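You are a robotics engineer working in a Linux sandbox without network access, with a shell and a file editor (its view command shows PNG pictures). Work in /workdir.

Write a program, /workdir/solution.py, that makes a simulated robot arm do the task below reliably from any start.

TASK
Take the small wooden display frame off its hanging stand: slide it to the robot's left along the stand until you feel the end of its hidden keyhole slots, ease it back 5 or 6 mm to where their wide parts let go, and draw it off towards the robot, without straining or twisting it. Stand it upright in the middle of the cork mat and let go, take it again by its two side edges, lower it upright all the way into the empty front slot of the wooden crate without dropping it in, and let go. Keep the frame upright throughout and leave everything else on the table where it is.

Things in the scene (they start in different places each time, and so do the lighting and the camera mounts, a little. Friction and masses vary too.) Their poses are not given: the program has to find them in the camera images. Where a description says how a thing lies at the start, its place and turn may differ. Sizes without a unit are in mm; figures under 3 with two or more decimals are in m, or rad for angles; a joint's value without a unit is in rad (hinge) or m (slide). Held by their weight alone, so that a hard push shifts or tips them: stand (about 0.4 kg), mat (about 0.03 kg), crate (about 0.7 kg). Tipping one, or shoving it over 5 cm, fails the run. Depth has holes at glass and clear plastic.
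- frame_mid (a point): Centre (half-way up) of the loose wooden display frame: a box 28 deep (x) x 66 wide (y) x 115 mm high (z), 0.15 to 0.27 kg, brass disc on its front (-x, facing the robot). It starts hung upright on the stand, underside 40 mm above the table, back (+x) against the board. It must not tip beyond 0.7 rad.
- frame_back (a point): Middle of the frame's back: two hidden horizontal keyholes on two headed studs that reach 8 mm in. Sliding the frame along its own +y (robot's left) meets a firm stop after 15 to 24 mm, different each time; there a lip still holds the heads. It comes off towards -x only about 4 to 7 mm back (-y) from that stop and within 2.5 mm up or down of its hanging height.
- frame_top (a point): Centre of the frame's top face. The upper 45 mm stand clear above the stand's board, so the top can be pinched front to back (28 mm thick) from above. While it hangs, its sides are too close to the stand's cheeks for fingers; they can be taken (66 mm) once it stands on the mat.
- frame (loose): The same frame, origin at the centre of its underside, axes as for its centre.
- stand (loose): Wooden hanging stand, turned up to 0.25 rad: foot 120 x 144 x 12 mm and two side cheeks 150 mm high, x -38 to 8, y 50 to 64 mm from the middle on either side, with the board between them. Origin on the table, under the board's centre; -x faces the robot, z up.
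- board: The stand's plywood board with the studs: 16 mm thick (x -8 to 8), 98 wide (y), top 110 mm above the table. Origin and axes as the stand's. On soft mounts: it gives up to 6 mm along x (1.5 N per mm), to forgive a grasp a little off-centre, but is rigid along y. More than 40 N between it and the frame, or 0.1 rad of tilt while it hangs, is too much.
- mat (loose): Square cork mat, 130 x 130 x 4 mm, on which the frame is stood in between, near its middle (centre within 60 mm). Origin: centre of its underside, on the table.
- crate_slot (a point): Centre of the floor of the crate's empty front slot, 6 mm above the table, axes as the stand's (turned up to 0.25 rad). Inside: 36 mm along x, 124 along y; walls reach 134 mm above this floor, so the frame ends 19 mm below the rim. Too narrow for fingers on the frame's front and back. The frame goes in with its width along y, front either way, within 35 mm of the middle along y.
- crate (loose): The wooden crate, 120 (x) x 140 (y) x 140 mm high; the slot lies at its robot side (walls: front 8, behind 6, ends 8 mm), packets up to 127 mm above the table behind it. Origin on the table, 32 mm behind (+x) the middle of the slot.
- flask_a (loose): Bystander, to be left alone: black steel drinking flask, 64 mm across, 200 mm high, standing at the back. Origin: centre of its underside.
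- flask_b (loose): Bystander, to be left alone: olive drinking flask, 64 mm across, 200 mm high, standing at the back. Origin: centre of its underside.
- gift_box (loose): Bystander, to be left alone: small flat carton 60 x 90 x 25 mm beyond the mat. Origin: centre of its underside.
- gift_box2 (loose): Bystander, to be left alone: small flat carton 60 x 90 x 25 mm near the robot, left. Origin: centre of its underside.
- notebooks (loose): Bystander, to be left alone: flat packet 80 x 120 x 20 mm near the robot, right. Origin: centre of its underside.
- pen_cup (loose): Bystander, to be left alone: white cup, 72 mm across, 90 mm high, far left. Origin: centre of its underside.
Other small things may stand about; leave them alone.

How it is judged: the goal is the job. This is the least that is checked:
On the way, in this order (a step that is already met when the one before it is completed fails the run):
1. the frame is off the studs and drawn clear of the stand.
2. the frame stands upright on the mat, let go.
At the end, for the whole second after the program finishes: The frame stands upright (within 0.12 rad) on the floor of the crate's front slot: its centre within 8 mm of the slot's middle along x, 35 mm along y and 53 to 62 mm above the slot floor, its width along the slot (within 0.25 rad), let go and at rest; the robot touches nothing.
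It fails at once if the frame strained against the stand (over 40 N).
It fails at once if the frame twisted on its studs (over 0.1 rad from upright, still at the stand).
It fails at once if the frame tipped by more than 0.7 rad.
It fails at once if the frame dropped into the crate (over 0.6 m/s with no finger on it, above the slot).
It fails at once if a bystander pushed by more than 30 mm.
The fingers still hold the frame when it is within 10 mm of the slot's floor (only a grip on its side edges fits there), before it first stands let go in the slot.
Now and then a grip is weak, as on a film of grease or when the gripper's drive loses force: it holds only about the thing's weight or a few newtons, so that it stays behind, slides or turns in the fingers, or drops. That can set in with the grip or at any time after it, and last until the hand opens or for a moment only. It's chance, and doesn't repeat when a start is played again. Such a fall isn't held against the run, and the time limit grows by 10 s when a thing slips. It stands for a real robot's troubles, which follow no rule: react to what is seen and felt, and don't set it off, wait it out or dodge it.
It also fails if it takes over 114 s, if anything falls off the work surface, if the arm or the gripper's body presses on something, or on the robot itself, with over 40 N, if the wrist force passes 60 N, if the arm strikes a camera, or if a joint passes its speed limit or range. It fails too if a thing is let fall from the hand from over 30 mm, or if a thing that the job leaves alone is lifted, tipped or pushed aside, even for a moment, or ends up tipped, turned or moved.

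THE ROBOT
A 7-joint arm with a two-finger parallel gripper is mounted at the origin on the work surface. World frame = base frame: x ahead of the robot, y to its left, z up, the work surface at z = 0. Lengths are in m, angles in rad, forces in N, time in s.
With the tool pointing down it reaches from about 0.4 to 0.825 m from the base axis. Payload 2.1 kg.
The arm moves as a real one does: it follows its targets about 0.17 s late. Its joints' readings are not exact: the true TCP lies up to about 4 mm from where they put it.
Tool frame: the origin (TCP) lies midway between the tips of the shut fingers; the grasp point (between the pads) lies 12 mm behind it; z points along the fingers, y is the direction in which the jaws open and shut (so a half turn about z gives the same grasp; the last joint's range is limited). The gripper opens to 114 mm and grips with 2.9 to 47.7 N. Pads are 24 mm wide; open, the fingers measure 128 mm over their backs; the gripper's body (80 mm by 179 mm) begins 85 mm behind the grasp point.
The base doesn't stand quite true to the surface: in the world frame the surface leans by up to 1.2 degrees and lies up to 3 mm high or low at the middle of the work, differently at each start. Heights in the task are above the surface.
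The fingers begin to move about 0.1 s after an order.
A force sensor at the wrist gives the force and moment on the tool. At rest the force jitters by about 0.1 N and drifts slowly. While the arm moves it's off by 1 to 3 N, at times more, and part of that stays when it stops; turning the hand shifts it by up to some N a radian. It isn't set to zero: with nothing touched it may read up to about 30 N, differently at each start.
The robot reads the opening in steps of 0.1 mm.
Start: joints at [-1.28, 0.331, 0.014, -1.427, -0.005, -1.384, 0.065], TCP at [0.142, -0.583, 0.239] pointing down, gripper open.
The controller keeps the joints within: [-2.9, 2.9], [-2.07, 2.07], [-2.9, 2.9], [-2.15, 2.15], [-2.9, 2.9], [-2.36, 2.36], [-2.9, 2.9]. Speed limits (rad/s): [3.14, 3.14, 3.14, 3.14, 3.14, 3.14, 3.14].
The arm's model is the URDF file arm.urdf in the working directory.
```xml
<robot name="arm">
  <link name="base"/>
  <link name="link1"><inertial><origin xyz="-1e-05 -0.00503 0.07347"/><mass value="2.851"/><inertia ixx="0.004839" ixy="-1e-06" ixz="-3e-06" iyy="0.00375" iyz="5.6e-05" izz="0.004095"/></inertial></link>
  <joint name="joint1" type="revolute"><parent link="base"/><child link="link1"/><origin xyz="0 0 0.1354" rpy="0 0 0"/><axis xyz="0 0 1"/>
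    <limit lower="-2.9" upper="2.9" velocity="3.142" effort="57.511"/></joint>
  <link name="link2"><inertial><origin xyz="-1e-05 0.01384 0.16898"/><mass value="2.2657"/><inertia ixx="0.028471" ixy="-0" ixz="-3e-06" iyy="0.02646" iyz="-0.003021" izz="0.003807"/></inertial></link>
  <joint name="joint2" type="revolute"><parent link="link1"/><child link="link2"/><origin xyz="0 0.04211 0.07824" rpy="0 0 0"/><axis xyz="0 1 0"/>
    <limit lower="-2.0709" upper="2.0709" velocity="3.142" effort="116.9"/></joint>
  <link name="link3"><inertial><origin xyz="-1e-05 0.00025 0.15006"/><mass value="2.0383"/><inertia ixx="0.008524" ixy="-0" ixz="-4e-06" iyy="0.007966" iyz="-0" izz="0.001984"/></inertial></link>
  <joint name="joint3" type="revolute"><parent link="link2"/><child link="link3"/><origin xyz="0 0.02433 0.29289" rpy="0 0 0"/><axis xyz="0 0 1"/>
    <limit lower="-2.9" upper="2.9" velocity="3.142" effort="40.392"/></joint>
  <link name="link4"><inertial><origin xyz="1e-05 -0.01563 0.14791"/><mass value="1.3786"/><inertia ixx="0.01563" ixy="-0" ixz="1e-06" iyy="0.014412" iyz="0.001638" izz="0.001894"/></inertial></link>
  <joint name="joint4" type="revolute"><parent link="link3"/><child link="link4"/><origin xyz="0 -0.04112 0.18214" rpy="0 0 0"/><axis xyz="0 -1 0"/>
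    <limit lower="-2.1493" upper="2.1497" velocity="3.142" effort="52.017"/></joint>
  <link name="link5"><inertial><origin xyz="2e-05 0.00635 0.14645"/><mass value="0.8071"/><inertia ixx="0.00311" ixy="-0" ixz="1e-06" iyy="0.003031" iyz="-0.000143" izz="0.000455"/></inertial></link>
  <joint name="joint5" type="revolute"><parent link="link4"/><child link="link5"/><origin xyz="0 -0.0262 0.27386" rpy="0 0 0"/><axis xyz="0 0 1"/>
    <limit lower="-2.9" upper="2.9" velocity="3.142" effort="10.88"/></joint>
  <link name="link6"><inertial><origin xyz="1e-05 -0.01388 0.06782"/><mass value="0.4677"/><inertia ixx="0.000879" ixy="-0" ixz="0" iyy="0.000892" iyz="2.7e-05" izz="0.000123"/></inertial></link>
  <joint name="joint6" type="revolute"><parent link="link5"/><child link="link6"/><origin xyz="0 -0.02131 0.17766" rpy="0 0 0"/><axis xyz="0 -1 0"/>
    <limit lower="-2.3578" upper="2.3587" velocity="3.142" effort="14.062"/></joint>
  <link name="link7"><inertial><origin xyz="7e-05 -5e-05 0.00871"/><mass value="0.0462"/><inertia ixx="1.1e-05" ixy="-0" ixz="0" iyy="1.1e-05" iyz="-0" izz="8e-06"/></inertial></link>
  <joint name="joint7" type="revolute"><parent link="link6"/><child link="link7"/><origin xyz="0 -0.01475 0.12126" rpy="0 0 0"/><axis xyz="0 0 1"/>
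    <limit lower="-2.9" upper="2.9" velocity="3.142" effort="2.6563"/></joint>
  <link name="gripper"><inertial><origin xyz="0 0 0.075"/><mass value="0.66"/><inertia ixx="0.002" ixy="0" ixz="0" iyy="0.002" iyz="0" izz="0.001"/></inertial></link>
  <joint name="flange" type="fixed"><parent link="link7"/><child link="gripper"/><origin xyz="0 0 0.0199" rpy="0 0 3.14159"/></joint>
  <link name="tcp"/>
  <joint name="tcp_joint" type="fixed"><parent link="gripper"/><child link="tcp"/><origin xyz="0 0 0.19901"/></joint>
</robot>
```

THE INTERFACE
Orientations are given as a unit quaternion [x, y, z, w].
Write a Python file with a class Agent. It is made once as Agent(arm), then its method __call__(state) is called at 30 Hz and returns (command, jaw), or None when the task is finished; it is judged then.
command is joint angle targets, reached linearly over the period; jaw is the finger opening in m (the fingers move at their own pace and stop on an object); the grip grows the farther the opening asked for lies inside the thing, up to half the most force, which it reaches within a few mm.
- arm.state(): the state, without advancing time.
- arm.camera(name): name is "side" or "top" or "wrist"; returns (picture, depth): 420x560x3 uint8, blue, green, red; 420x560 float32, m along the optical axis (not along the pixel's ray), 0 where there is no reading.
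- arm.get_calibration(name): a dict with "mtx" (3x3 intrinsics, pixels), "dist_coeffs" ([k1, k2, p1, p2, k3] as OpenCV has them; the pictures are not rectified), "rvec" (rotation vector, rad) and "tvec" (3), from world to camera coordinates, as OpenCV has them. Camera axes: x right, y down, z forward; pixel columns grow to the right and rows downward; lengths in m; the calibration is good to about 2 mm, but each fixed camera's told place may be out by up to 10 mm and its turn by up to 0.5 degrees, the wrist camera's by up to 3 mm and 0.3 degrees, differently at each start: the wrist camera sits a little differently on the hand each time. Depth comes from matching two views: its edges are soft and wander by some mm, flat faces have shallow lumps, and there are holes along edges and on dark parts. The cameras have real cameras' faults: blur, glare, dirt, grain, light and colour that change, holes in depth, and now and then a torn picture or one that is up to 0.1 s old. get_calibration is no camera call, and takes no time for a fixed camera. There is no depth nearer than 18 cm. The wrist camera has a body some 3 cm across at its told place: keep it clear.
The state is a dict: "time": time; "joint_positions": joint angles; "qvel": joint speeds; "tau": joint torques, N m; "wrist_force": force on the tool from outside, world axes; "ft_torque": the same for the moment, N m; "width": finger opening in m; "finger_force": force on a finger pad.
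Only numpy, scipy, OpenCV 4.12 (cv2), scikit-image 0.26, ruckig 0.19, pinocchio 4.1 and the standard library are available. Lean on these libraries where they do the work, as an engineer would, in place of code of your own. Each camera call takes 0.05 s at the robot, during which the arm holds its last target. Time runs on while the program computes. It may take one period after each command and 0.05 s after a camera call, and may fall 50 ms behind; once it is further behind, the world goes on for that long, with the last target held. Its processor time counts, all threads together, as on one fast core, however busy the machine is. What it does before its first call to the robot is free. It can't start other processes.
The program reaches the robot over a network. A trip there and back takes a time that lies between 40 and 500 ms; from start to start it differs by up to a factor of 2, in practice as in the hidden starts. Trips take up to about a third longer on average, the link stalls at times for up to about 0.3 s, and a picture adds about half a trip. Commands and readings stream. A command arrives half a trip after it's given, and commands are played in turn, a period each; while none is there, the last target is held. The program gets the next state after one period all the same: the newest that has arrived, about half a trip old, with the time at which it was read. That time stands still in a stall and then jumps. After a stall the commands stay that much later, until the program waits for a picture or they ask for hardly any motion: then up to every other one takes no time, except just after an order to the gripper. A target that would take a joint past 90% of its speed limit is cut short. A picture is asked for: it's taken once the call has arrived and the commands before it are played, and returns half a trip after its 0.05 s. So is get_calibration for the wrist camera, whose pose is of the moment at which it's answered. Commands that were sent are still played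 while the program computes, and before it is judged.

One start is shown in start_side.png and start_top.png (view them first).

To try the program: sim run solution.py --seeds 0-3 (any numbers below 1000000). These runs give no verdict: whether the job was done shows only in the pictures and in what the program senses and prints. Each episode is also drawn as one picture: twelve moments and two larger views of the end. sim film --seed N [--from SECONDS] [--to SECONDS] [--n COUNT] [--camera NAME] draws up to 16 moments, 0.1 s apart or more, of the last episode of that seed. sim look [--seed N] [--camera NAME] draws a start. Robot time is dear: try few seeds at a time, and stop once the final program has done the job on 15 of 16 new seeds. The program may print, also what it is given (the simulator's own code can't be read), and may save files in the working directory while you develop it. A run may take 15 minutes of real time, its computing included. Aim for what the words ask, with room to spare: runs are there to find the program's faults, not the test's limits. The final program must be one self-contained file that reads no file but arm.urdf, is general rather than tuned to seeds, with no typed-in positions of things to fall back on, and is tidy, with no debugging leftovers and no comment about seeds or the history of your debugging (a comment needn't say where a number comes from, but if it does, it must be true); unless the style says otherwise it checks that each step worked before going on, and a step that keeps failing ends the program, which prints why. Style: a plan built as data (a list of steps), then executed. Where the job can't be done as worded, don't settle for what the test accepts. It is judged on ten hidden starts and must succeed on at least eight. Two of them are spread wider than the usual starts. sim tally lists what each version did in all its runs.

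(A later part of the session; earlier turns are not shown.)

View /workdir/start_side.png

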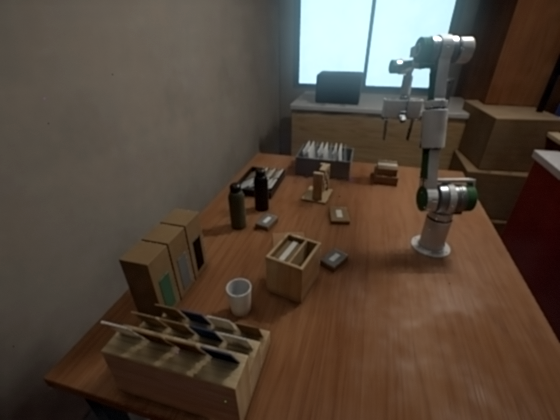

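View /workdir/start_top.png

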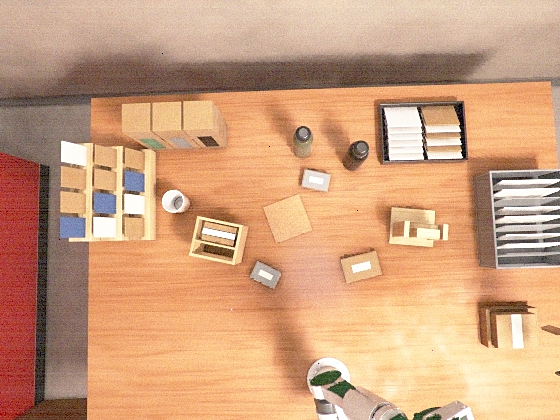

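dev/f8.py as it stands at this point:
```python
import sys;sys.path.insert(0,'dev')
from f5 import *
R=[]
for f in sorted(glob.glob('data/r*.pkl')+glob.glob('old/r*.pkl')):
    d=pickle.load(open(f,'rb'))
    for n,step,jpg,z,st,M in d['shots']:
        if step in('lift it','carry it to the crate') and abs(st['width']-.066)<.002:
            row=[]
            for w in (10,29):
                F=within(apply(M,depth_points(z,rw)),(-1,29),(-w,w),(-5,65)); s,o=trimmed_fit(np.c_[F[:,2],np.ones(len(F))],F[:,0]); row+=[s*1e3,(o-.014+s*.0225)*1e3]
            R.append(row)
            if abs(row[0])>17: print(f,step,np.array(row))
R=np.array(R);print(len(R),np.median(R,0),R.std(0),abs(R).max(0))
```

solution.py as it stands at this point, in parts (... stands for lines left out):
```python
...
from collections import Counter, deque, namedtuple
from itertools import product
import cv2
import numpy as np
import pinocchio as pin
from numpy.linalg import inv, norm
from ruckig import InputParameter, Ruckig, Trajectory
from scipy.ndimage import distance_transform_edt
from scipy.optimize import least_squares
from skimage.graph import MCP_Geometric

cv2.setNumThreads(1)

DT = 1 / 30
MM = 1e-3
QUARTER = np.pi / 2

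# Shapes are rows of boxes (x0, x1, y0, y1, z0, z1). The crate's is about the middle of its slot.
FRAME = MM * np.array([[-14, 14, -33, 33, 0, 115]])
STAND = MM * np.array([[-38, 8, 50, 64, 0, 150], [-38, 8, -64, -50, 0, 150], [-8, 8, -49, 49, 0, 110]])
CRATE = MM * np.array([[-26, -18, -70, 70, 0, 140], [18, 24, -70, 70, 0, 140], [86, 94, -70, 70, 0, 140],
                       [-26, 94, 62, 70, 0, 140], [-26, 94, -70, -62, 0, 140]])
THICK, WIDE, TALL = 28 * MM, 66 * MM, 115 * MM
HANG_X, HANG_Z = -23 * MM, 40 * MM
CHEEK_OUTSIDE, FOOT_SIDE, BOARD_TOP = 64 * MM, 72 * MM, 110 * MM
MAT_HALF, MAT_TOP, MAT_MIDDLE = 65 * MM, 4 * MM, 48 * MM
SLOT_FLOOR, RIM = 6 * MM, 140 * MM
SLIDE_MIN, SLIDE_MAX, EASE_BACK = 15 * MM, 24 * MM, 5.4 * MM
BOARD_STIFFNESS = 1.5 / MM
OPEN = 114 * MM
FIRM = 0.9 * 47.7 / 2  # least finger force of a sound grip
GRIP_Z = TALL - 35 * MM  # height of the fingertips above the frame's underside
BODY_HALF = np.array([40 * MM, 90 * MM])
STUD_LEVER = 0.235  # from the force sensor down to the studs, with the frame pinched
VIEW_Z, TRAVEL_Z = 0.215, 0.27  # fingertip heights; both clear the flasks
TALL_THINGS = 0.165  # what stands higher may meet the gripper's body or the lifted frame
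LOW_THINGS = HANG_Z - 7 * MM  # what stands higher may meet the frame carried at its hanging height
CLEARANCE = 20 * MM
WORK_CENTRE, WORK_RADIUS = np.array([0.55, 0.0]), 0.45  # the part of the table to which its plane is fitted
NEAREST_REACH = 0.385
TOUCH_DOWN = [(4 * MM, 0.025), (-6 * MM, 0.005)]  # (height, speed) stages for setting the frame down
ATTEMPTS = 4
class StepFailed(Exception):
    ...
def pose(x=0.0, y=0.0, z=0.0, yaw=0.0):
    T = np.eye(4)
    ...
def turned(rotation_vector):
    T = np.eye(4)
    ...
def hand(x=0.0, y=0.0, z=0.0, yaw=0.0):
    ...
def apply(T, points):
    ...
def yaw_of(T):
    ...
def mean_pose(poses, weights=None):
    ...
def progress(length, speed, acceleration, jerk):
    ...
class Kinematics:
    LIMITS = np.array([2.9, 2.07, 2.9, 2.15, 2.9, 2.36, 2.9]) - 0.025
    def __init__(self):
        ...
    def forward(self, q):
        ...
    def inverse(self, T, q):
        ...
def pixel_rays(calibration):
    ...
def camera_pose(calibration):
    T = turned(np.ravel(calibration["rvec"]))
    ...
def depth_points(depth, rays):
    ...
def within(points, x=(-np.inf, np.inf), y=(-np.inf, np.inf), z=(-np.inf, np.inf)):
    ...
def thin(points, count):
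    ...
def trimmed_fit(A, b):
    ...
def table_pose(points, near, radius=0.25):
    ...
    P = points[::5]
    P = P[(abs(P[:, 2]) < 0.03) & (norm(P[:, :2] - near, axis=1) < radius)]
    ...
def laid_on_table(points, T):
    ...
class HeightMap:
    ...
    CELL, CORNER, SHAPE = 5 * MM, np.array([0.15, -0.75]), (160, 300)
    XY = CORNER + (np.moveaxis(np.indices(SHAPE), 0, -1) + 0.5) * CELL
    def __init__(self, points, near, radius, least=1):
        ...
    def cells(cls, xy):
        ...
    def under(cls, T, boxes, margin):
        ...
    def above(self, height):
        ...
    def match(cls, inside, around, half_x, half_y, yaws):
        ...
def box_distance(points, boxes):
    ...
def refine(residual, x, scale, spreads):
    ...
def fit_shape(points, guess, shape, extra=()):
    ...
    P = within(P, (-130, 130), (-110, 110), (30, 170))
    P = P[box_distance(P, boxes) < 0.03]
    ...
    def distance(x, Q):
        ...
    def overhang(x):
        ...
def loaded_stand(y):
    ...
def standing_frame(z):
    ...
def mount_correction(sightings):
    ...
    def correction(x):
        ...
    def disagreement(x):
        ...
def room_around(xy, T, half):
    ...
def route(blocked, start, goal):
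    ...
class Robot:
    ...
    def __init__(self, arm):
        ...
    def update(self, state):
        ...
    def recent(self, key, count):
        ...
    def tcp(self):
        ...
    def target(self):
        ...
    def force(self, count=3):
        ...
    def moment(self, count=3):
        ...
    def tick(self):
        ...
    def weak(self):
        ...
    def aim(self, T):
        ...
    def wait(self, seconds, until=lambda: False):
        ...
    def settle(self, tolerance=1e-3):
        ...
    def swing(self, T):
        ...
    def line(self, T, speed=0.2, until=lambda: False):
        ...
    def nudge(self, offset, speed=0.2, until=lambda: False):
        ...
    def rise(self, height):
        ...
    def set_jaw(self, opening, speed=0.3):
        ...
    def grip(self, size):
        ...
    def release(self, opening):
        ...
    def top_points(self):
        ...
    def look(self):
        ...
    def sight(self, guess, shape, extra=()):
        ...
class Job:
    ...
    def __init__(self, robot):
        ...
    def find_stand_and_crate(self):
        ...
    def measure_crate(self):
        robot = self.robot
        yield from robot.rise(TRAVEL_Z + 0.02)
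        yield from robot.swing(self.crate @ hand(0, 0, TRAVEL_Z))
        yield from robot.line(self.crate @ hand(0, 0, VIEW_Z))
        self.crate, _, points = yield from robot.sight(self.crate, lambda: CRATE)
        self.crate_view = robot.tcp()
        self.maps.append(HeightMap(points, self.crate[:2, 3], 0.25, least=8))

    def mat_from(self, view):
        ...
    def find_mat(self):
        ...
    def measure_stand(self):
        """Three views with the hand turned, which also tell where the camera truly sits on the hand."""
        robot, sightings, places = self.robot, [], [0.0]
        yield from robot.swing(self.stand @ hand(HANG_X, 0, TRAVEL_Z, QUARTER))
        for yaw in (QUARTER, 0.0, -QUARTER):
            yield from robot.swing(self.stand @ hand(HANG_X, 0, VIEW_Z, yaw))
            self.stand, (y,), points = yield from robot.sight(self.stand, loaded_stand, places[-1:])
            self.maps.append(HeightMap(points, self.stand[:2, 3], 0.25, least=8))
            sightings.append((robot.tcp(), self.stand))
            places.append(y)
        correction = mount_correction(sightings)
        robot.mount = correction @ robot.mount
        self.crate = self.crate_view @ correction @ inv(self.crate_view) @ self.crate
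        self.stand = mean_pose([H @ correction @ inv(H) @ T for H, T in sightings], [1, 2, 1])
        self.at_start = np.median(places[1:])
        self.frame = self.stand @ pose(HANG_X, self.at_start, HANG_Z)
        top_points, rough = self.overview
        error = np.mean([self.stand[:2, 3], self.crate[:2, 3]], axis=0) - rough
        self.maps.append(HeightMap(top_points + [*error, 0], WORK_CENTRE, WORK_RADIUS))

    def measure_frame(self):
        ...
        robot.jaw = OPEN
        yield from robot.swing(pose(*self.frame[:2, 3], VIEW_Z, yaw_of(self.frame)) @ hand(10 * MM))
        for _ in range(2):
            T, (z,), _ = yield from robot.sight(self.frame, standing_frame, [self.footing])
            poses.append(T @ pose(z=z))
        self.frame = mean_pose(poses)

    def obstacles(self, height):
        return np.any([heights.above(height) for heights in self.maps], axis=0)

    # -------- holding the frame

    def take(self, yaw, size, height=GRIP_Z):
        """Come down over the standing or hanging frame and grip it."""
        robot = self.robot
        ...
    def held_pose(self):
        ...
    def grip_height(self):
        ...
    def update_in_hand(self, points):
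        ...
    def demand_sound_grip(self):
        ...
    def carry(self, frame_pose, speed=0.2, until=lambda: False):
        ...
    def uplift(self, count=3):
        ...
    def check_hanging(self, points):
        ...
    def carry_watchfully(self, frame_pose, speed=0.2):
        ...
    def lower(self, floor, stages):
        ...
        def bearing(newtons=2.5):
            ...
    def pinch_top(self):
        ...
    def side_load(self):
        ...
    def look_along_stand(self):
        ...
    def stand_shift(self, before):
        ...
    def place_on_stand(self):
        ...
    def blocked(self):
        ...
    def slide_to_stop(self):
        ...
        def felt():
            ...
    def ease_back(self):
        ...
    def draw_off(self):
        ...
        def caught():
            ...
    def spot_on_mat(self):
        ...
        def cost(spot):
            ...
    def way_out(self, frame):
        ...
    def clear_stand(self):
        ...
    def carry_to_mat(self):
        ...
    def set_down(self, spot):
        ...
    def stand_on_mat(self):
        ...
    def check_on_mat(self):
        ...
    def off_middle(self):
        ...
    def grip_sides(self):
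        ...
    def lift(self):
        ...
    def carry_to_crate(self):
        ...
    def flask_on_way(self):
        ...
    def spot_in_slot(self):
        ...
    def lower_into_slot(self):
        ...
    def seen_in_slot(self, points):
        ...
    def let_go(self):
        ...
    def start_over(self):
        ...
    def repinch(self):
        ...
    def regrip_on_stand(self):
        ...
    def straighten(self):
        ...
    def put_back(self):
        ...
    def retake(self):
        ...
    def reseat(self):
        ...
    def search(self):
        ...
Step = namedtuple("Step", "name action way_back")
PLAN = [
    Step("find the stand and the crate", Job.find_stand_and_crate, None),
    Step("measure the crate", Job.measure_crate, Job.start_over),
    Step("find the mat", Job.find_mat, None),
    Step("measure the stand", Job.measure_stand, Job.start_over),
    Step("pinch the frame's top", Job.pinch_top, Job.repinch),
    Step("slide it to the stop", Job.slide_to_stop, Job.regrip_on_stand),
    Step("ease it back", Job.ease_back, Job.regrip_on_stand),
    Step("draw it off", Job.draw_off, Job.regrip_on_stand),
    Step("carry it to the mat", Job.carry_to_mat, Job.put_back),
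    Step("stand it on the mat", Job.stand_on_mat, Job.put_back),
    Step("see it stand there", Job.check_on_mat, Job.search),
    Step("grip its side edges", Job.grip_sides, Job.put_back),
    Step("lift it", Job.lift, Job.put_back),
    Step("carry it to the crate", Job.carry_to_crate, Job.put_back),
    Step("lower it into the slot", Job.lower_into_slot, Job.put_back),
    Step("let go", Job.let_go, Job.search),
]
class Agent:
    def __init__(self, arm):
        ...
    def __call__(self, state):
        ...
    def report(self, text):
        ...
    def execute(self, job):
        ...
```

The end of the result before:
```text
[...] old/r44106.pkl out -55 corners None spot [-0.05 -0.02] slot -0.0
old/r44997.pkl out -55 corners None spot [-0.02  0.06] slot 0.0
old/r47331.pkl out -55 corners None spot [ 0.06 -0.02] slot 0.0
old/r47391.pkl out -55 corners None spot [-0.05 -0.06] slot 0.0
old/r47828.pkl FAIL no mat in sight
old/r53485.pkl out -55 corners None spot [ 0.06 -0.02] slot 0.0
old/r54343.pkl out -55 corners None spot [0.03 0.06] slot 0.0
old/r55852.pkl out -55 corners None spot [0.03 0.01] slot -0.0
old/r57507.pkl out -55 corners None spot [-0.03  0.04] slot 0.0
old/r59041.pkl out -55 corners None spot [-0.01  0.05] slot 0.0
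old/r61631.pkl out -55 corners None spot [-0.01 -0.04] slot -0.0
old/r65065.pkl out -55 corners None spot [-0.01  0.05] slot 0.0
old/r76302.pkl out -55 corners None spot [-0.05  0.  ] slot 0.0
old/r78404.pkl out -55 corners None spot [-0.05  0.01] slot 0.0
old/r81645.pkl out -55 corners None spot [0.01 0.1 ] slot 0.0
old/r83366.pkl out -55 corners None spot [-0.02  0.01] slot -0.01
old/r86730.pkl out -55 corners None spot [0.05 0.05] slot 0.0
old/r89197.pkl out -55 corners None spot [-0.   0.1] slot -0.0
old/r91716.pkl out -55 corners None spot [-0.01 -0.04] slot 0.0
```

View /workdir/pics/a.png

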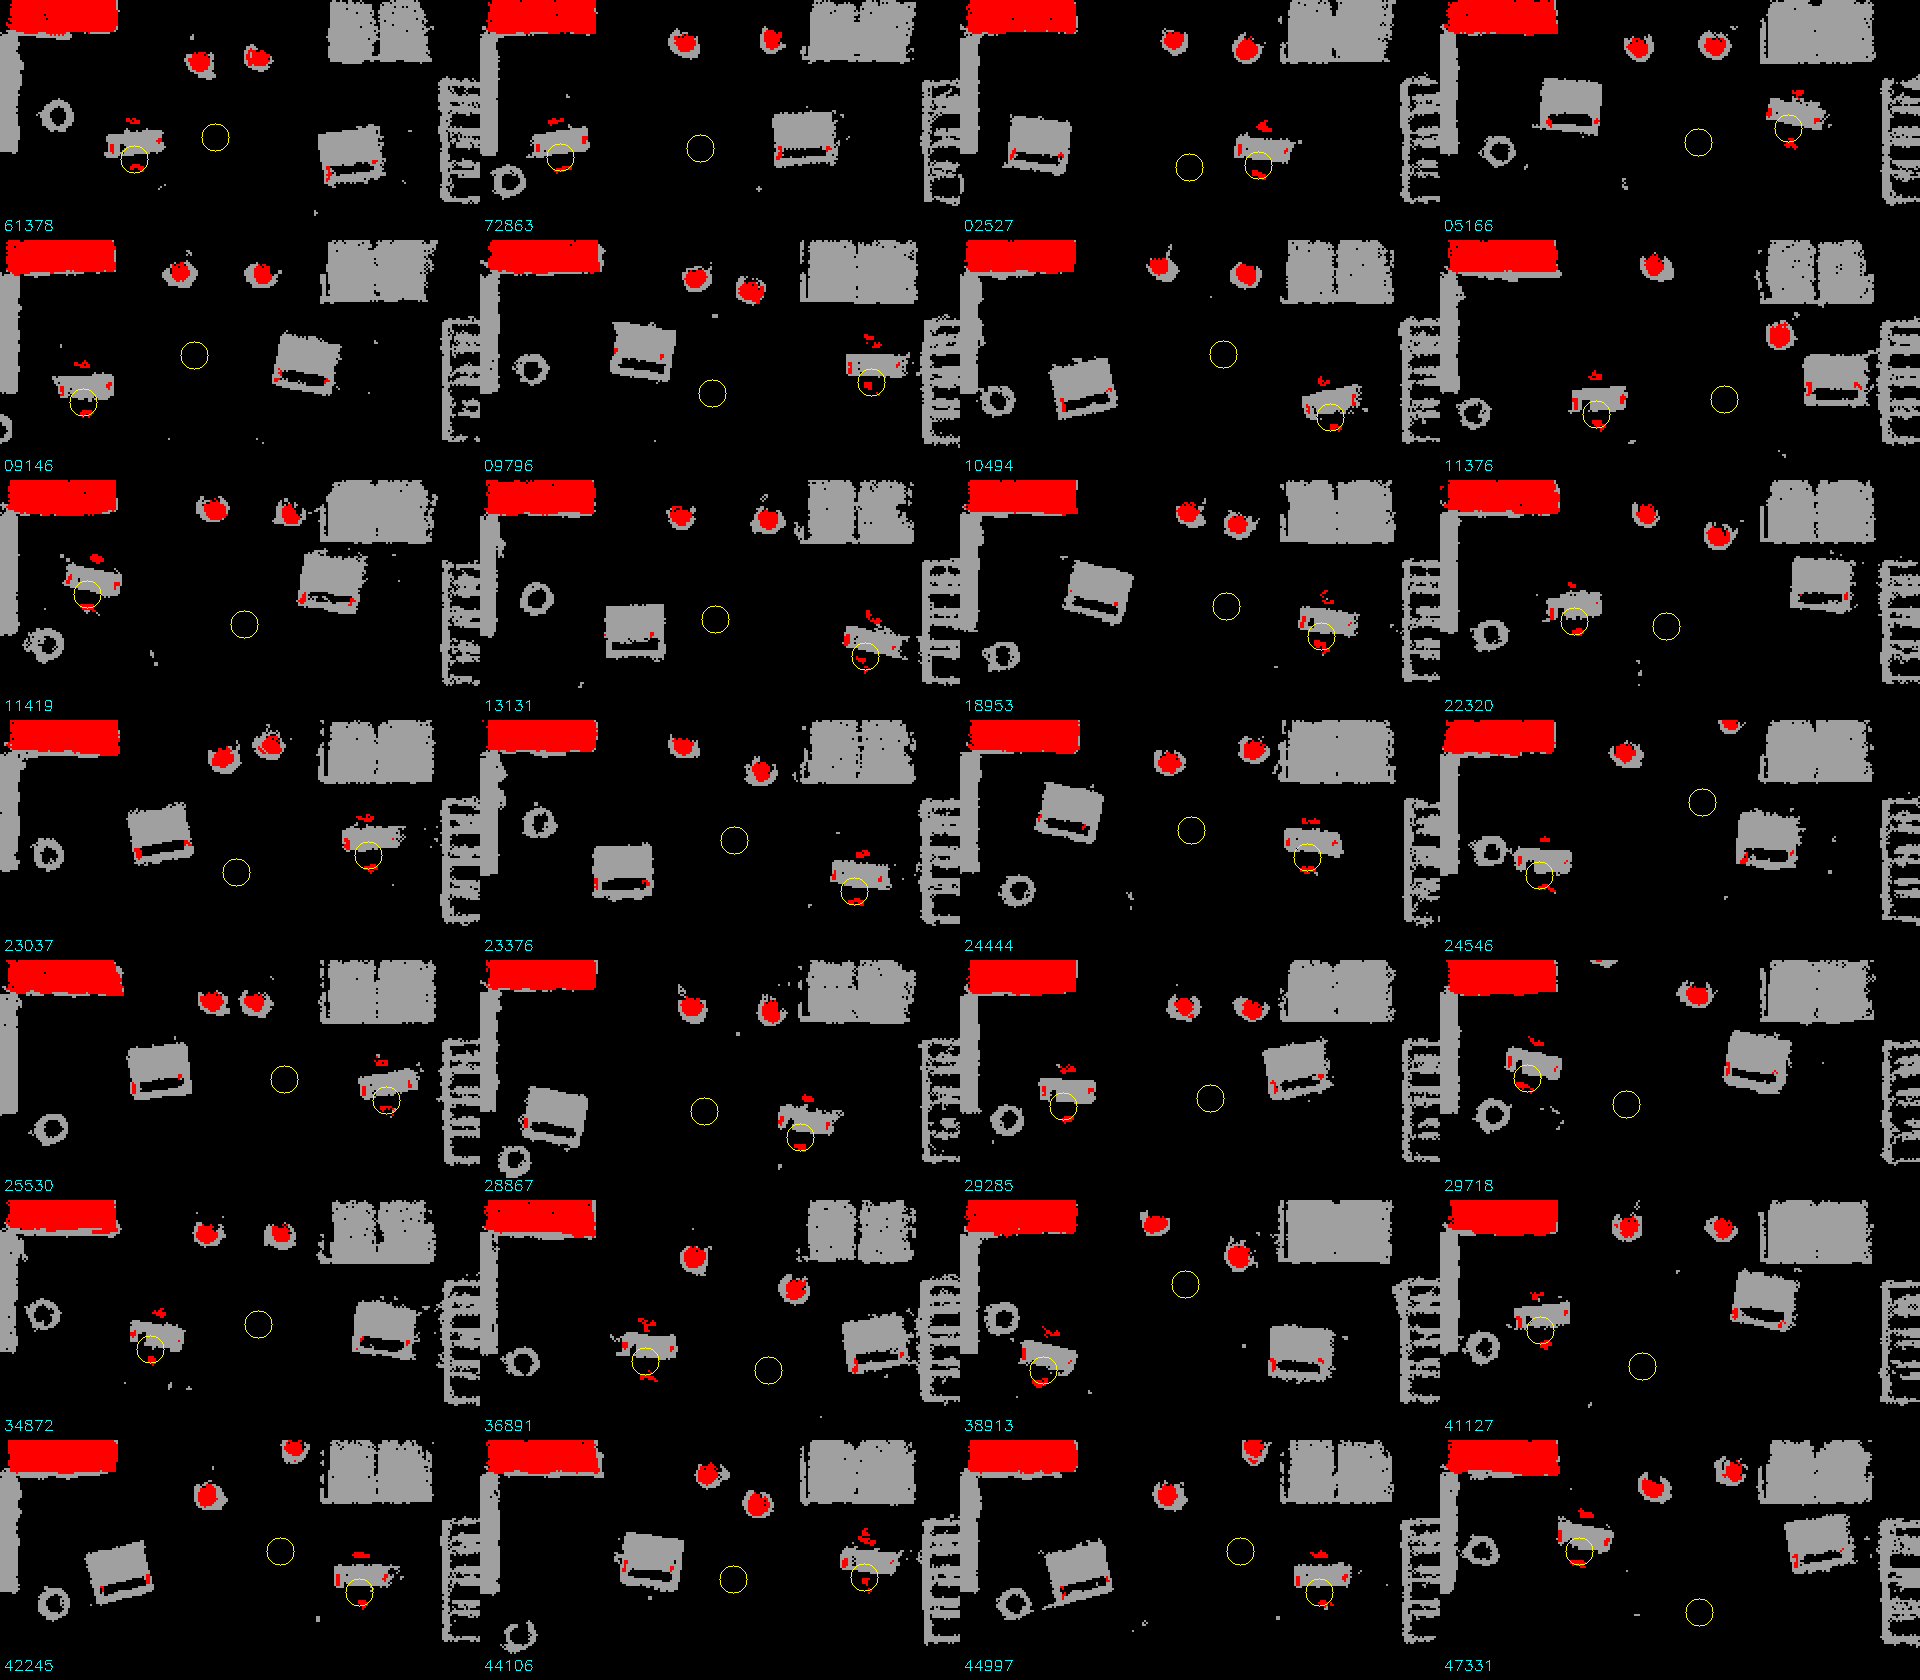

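```bash
cd /workdir; python - <<'E'
s=open('solution.py').read()
def rep(a,b):
    global s
    assert s.count(a)==1,(s.count(a),a)
    s=s.replace(a,b)
rep("self.maps.append(HeightMap(points, self.crate[:2, 3], 0.25, least=8))","self.map_close_view(points, self.crate)")
rep("self.maps.append(HeightMap(points, self.stand[:2, 3], 0.25, least=8))","self.map_close_view(points, self.stand)")
rep('''    def obstacles(self, height):
        return np.any([heights.above(height) for heights in self.maps], axis=0)
''','''    def map_close_view(self, points, thing):
        """Add a view to the maps, without the fingertips and the thin trails of points behind edges."""
        below_fingers = points[:, 2] < self.robot.tcp()[2, 3] - 20 * MM
        self.maps.append(HeightMap(points[below_fingers], thing[:2, 3], 0.25, least=8))

    def obstacles(self, height):
        return remove_small_objects(np.any([heights.above(height) for heights in self.maps], axis=0),
                                    max_size=6, connectivity=2)
''')
rep("from skimage.graph import MCP_Geometric\n","from skimage.graph import MCP_Geometric\nfrom skimage.morphology import remove_small_objects\n")
open('solution.py','w').write(s)
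E
OMP_NUM_THREADS=1 python dev/f9.py 'old/r*.pkl' 'data/r*.pkl' | cut -c1-80
```

View /workdir/pics/a.png

```text
data/r61378.pkl out -100 corners 2 spot [-0.   -0.03] slot 0.0
data/r72863.pkl out -100 corners 2 spot [0.  0.1] slot 0.0
old/r02527.pkl out -100 corners 2 spot [-0.03 -0.04] slot 0.0
old/r05166.pkl out -100 corners 1 spot [0.08 0.05] slot -0.0
old/r09146.pkl out -100 corners 2 spot [-0.07  0.05] slot -0.0
old/r09796.pkl out -100 corners 1 spot [-0.06  0.  ] slot -0.0
old/r10494.pkl out -100 corners 2 spot [ 0.02 -0.03] slot 0.0
old/r11376.pkl out -100 corners 3 spot [-0.03  0.07] slot 0.0
old/r11419.pkl out -100 corners 2 spot [0.06 0.03] slot -0.0
old/r13131.pkl out -100 corners 2 spot [-0.04 -0.03] slot -0.0
old/r18953.pkl out -100 corners 2 spot [0.05 0.01] slot -0.0
old/r22320.pkl out -100 corners None spot [0.04 0.04] slot -0.0
old/r23037.pkl out -100 corners 1 spot [0.03 0.04] slot -0.0
old/r23376.pkl out -100 corners 2 spot [0.07 0.02] slot 0.0
old/r24444.pkl out -100 corners 2 spot [ 0.01 -0.04] slot -0.0
old/r24546.pkl out -100 corners None spot [0.07 0.  ] slot 0.0
old/r25530.pkl out -100 corners 2 spot [-0.03  0.04] slot 0.0
old/r28867.pkl out -100 corners 2 spot [-0.03  0.05] slot -0.0
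old/r29285.pkl out -100 corners 2 spot [0.04 0.03] slot 0.0
old/r29718.pkl out -85 corners None spot [0.08 0.07] slot 0.0
old/r34872.pkl out -100 corners None spot [0.   0.07] slot 0.0
old/r36891.pkl out -100 corners 2 spot [0.07 0.02] slot -0.0
old/r38913.pkl out -55 corners None spot [ 0.01 -0.05] slot 0.0
old/r41127.pkl out -100 corners None spot [0.03 0.04] slot 0.0
old/r42245.pkl out -100 corners 2 spot [-0.02  0.06] slot -0.0
old/r44106.pkl out -100 corners 1 spot [-0.05 -0.02] slot -0.0
old/r44997.pkl out -100 corners 2 spot [-0.02  0.06] slot 0.0
old/r47331.pkl out -100 corners None spot [ 0.06 -0.02] slot 0.0
old/r47391.pkl out -100 corners 2 spot [-0.05 -0.06] slot 0.0
old/r47828.pkl FAIL no mat in sight
old/r53485.pkl out -100 corners None spot [ 0.06 -0.02] slot 0.0
old/r54343.pkl out -100 corners 1 spot [0.03 0.06] slot 0.0
old/r55852.pkl out -100 corners None spot [0.03 0.01] slot -0.0
old/r57507.pkl out -100 corners 2 spot [-0.03  0.04] slot 0.0
old/r59041.pkl out -100 corners 3 spot [-0.01  0.05] slot 0.0
old/r61631.pkl out -100 corners 2 spot [-0.01 -0.04] slot -0.0
old/r65065.pkl out -55 corners None spot [-0.01  0.05] slot 0.0
old/r76302.pkl out -100 corners 1 spot [-0.05  0.  ] slot 0.0
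old/r78404.pkl out -100 corners 2 spot [-0.05  0.01] slot 0.0
old/r81645.pkl out -100 corners 2 spot [0.01 0.1 ] slot 0.0
old/r83366.pkl out -100 corners 1 spot [-0.02  0.01] slot 0.0
old/r86730.pkl out -100 corners 2 spot [0.05 0.05] slot 0.0
old/r89197.pkl out -70 corners None spot [-0.   0.1] slot -0.0
old/r91716.pkl out -55 corners None spot [-0.01 -0.04] slot 0.0
```

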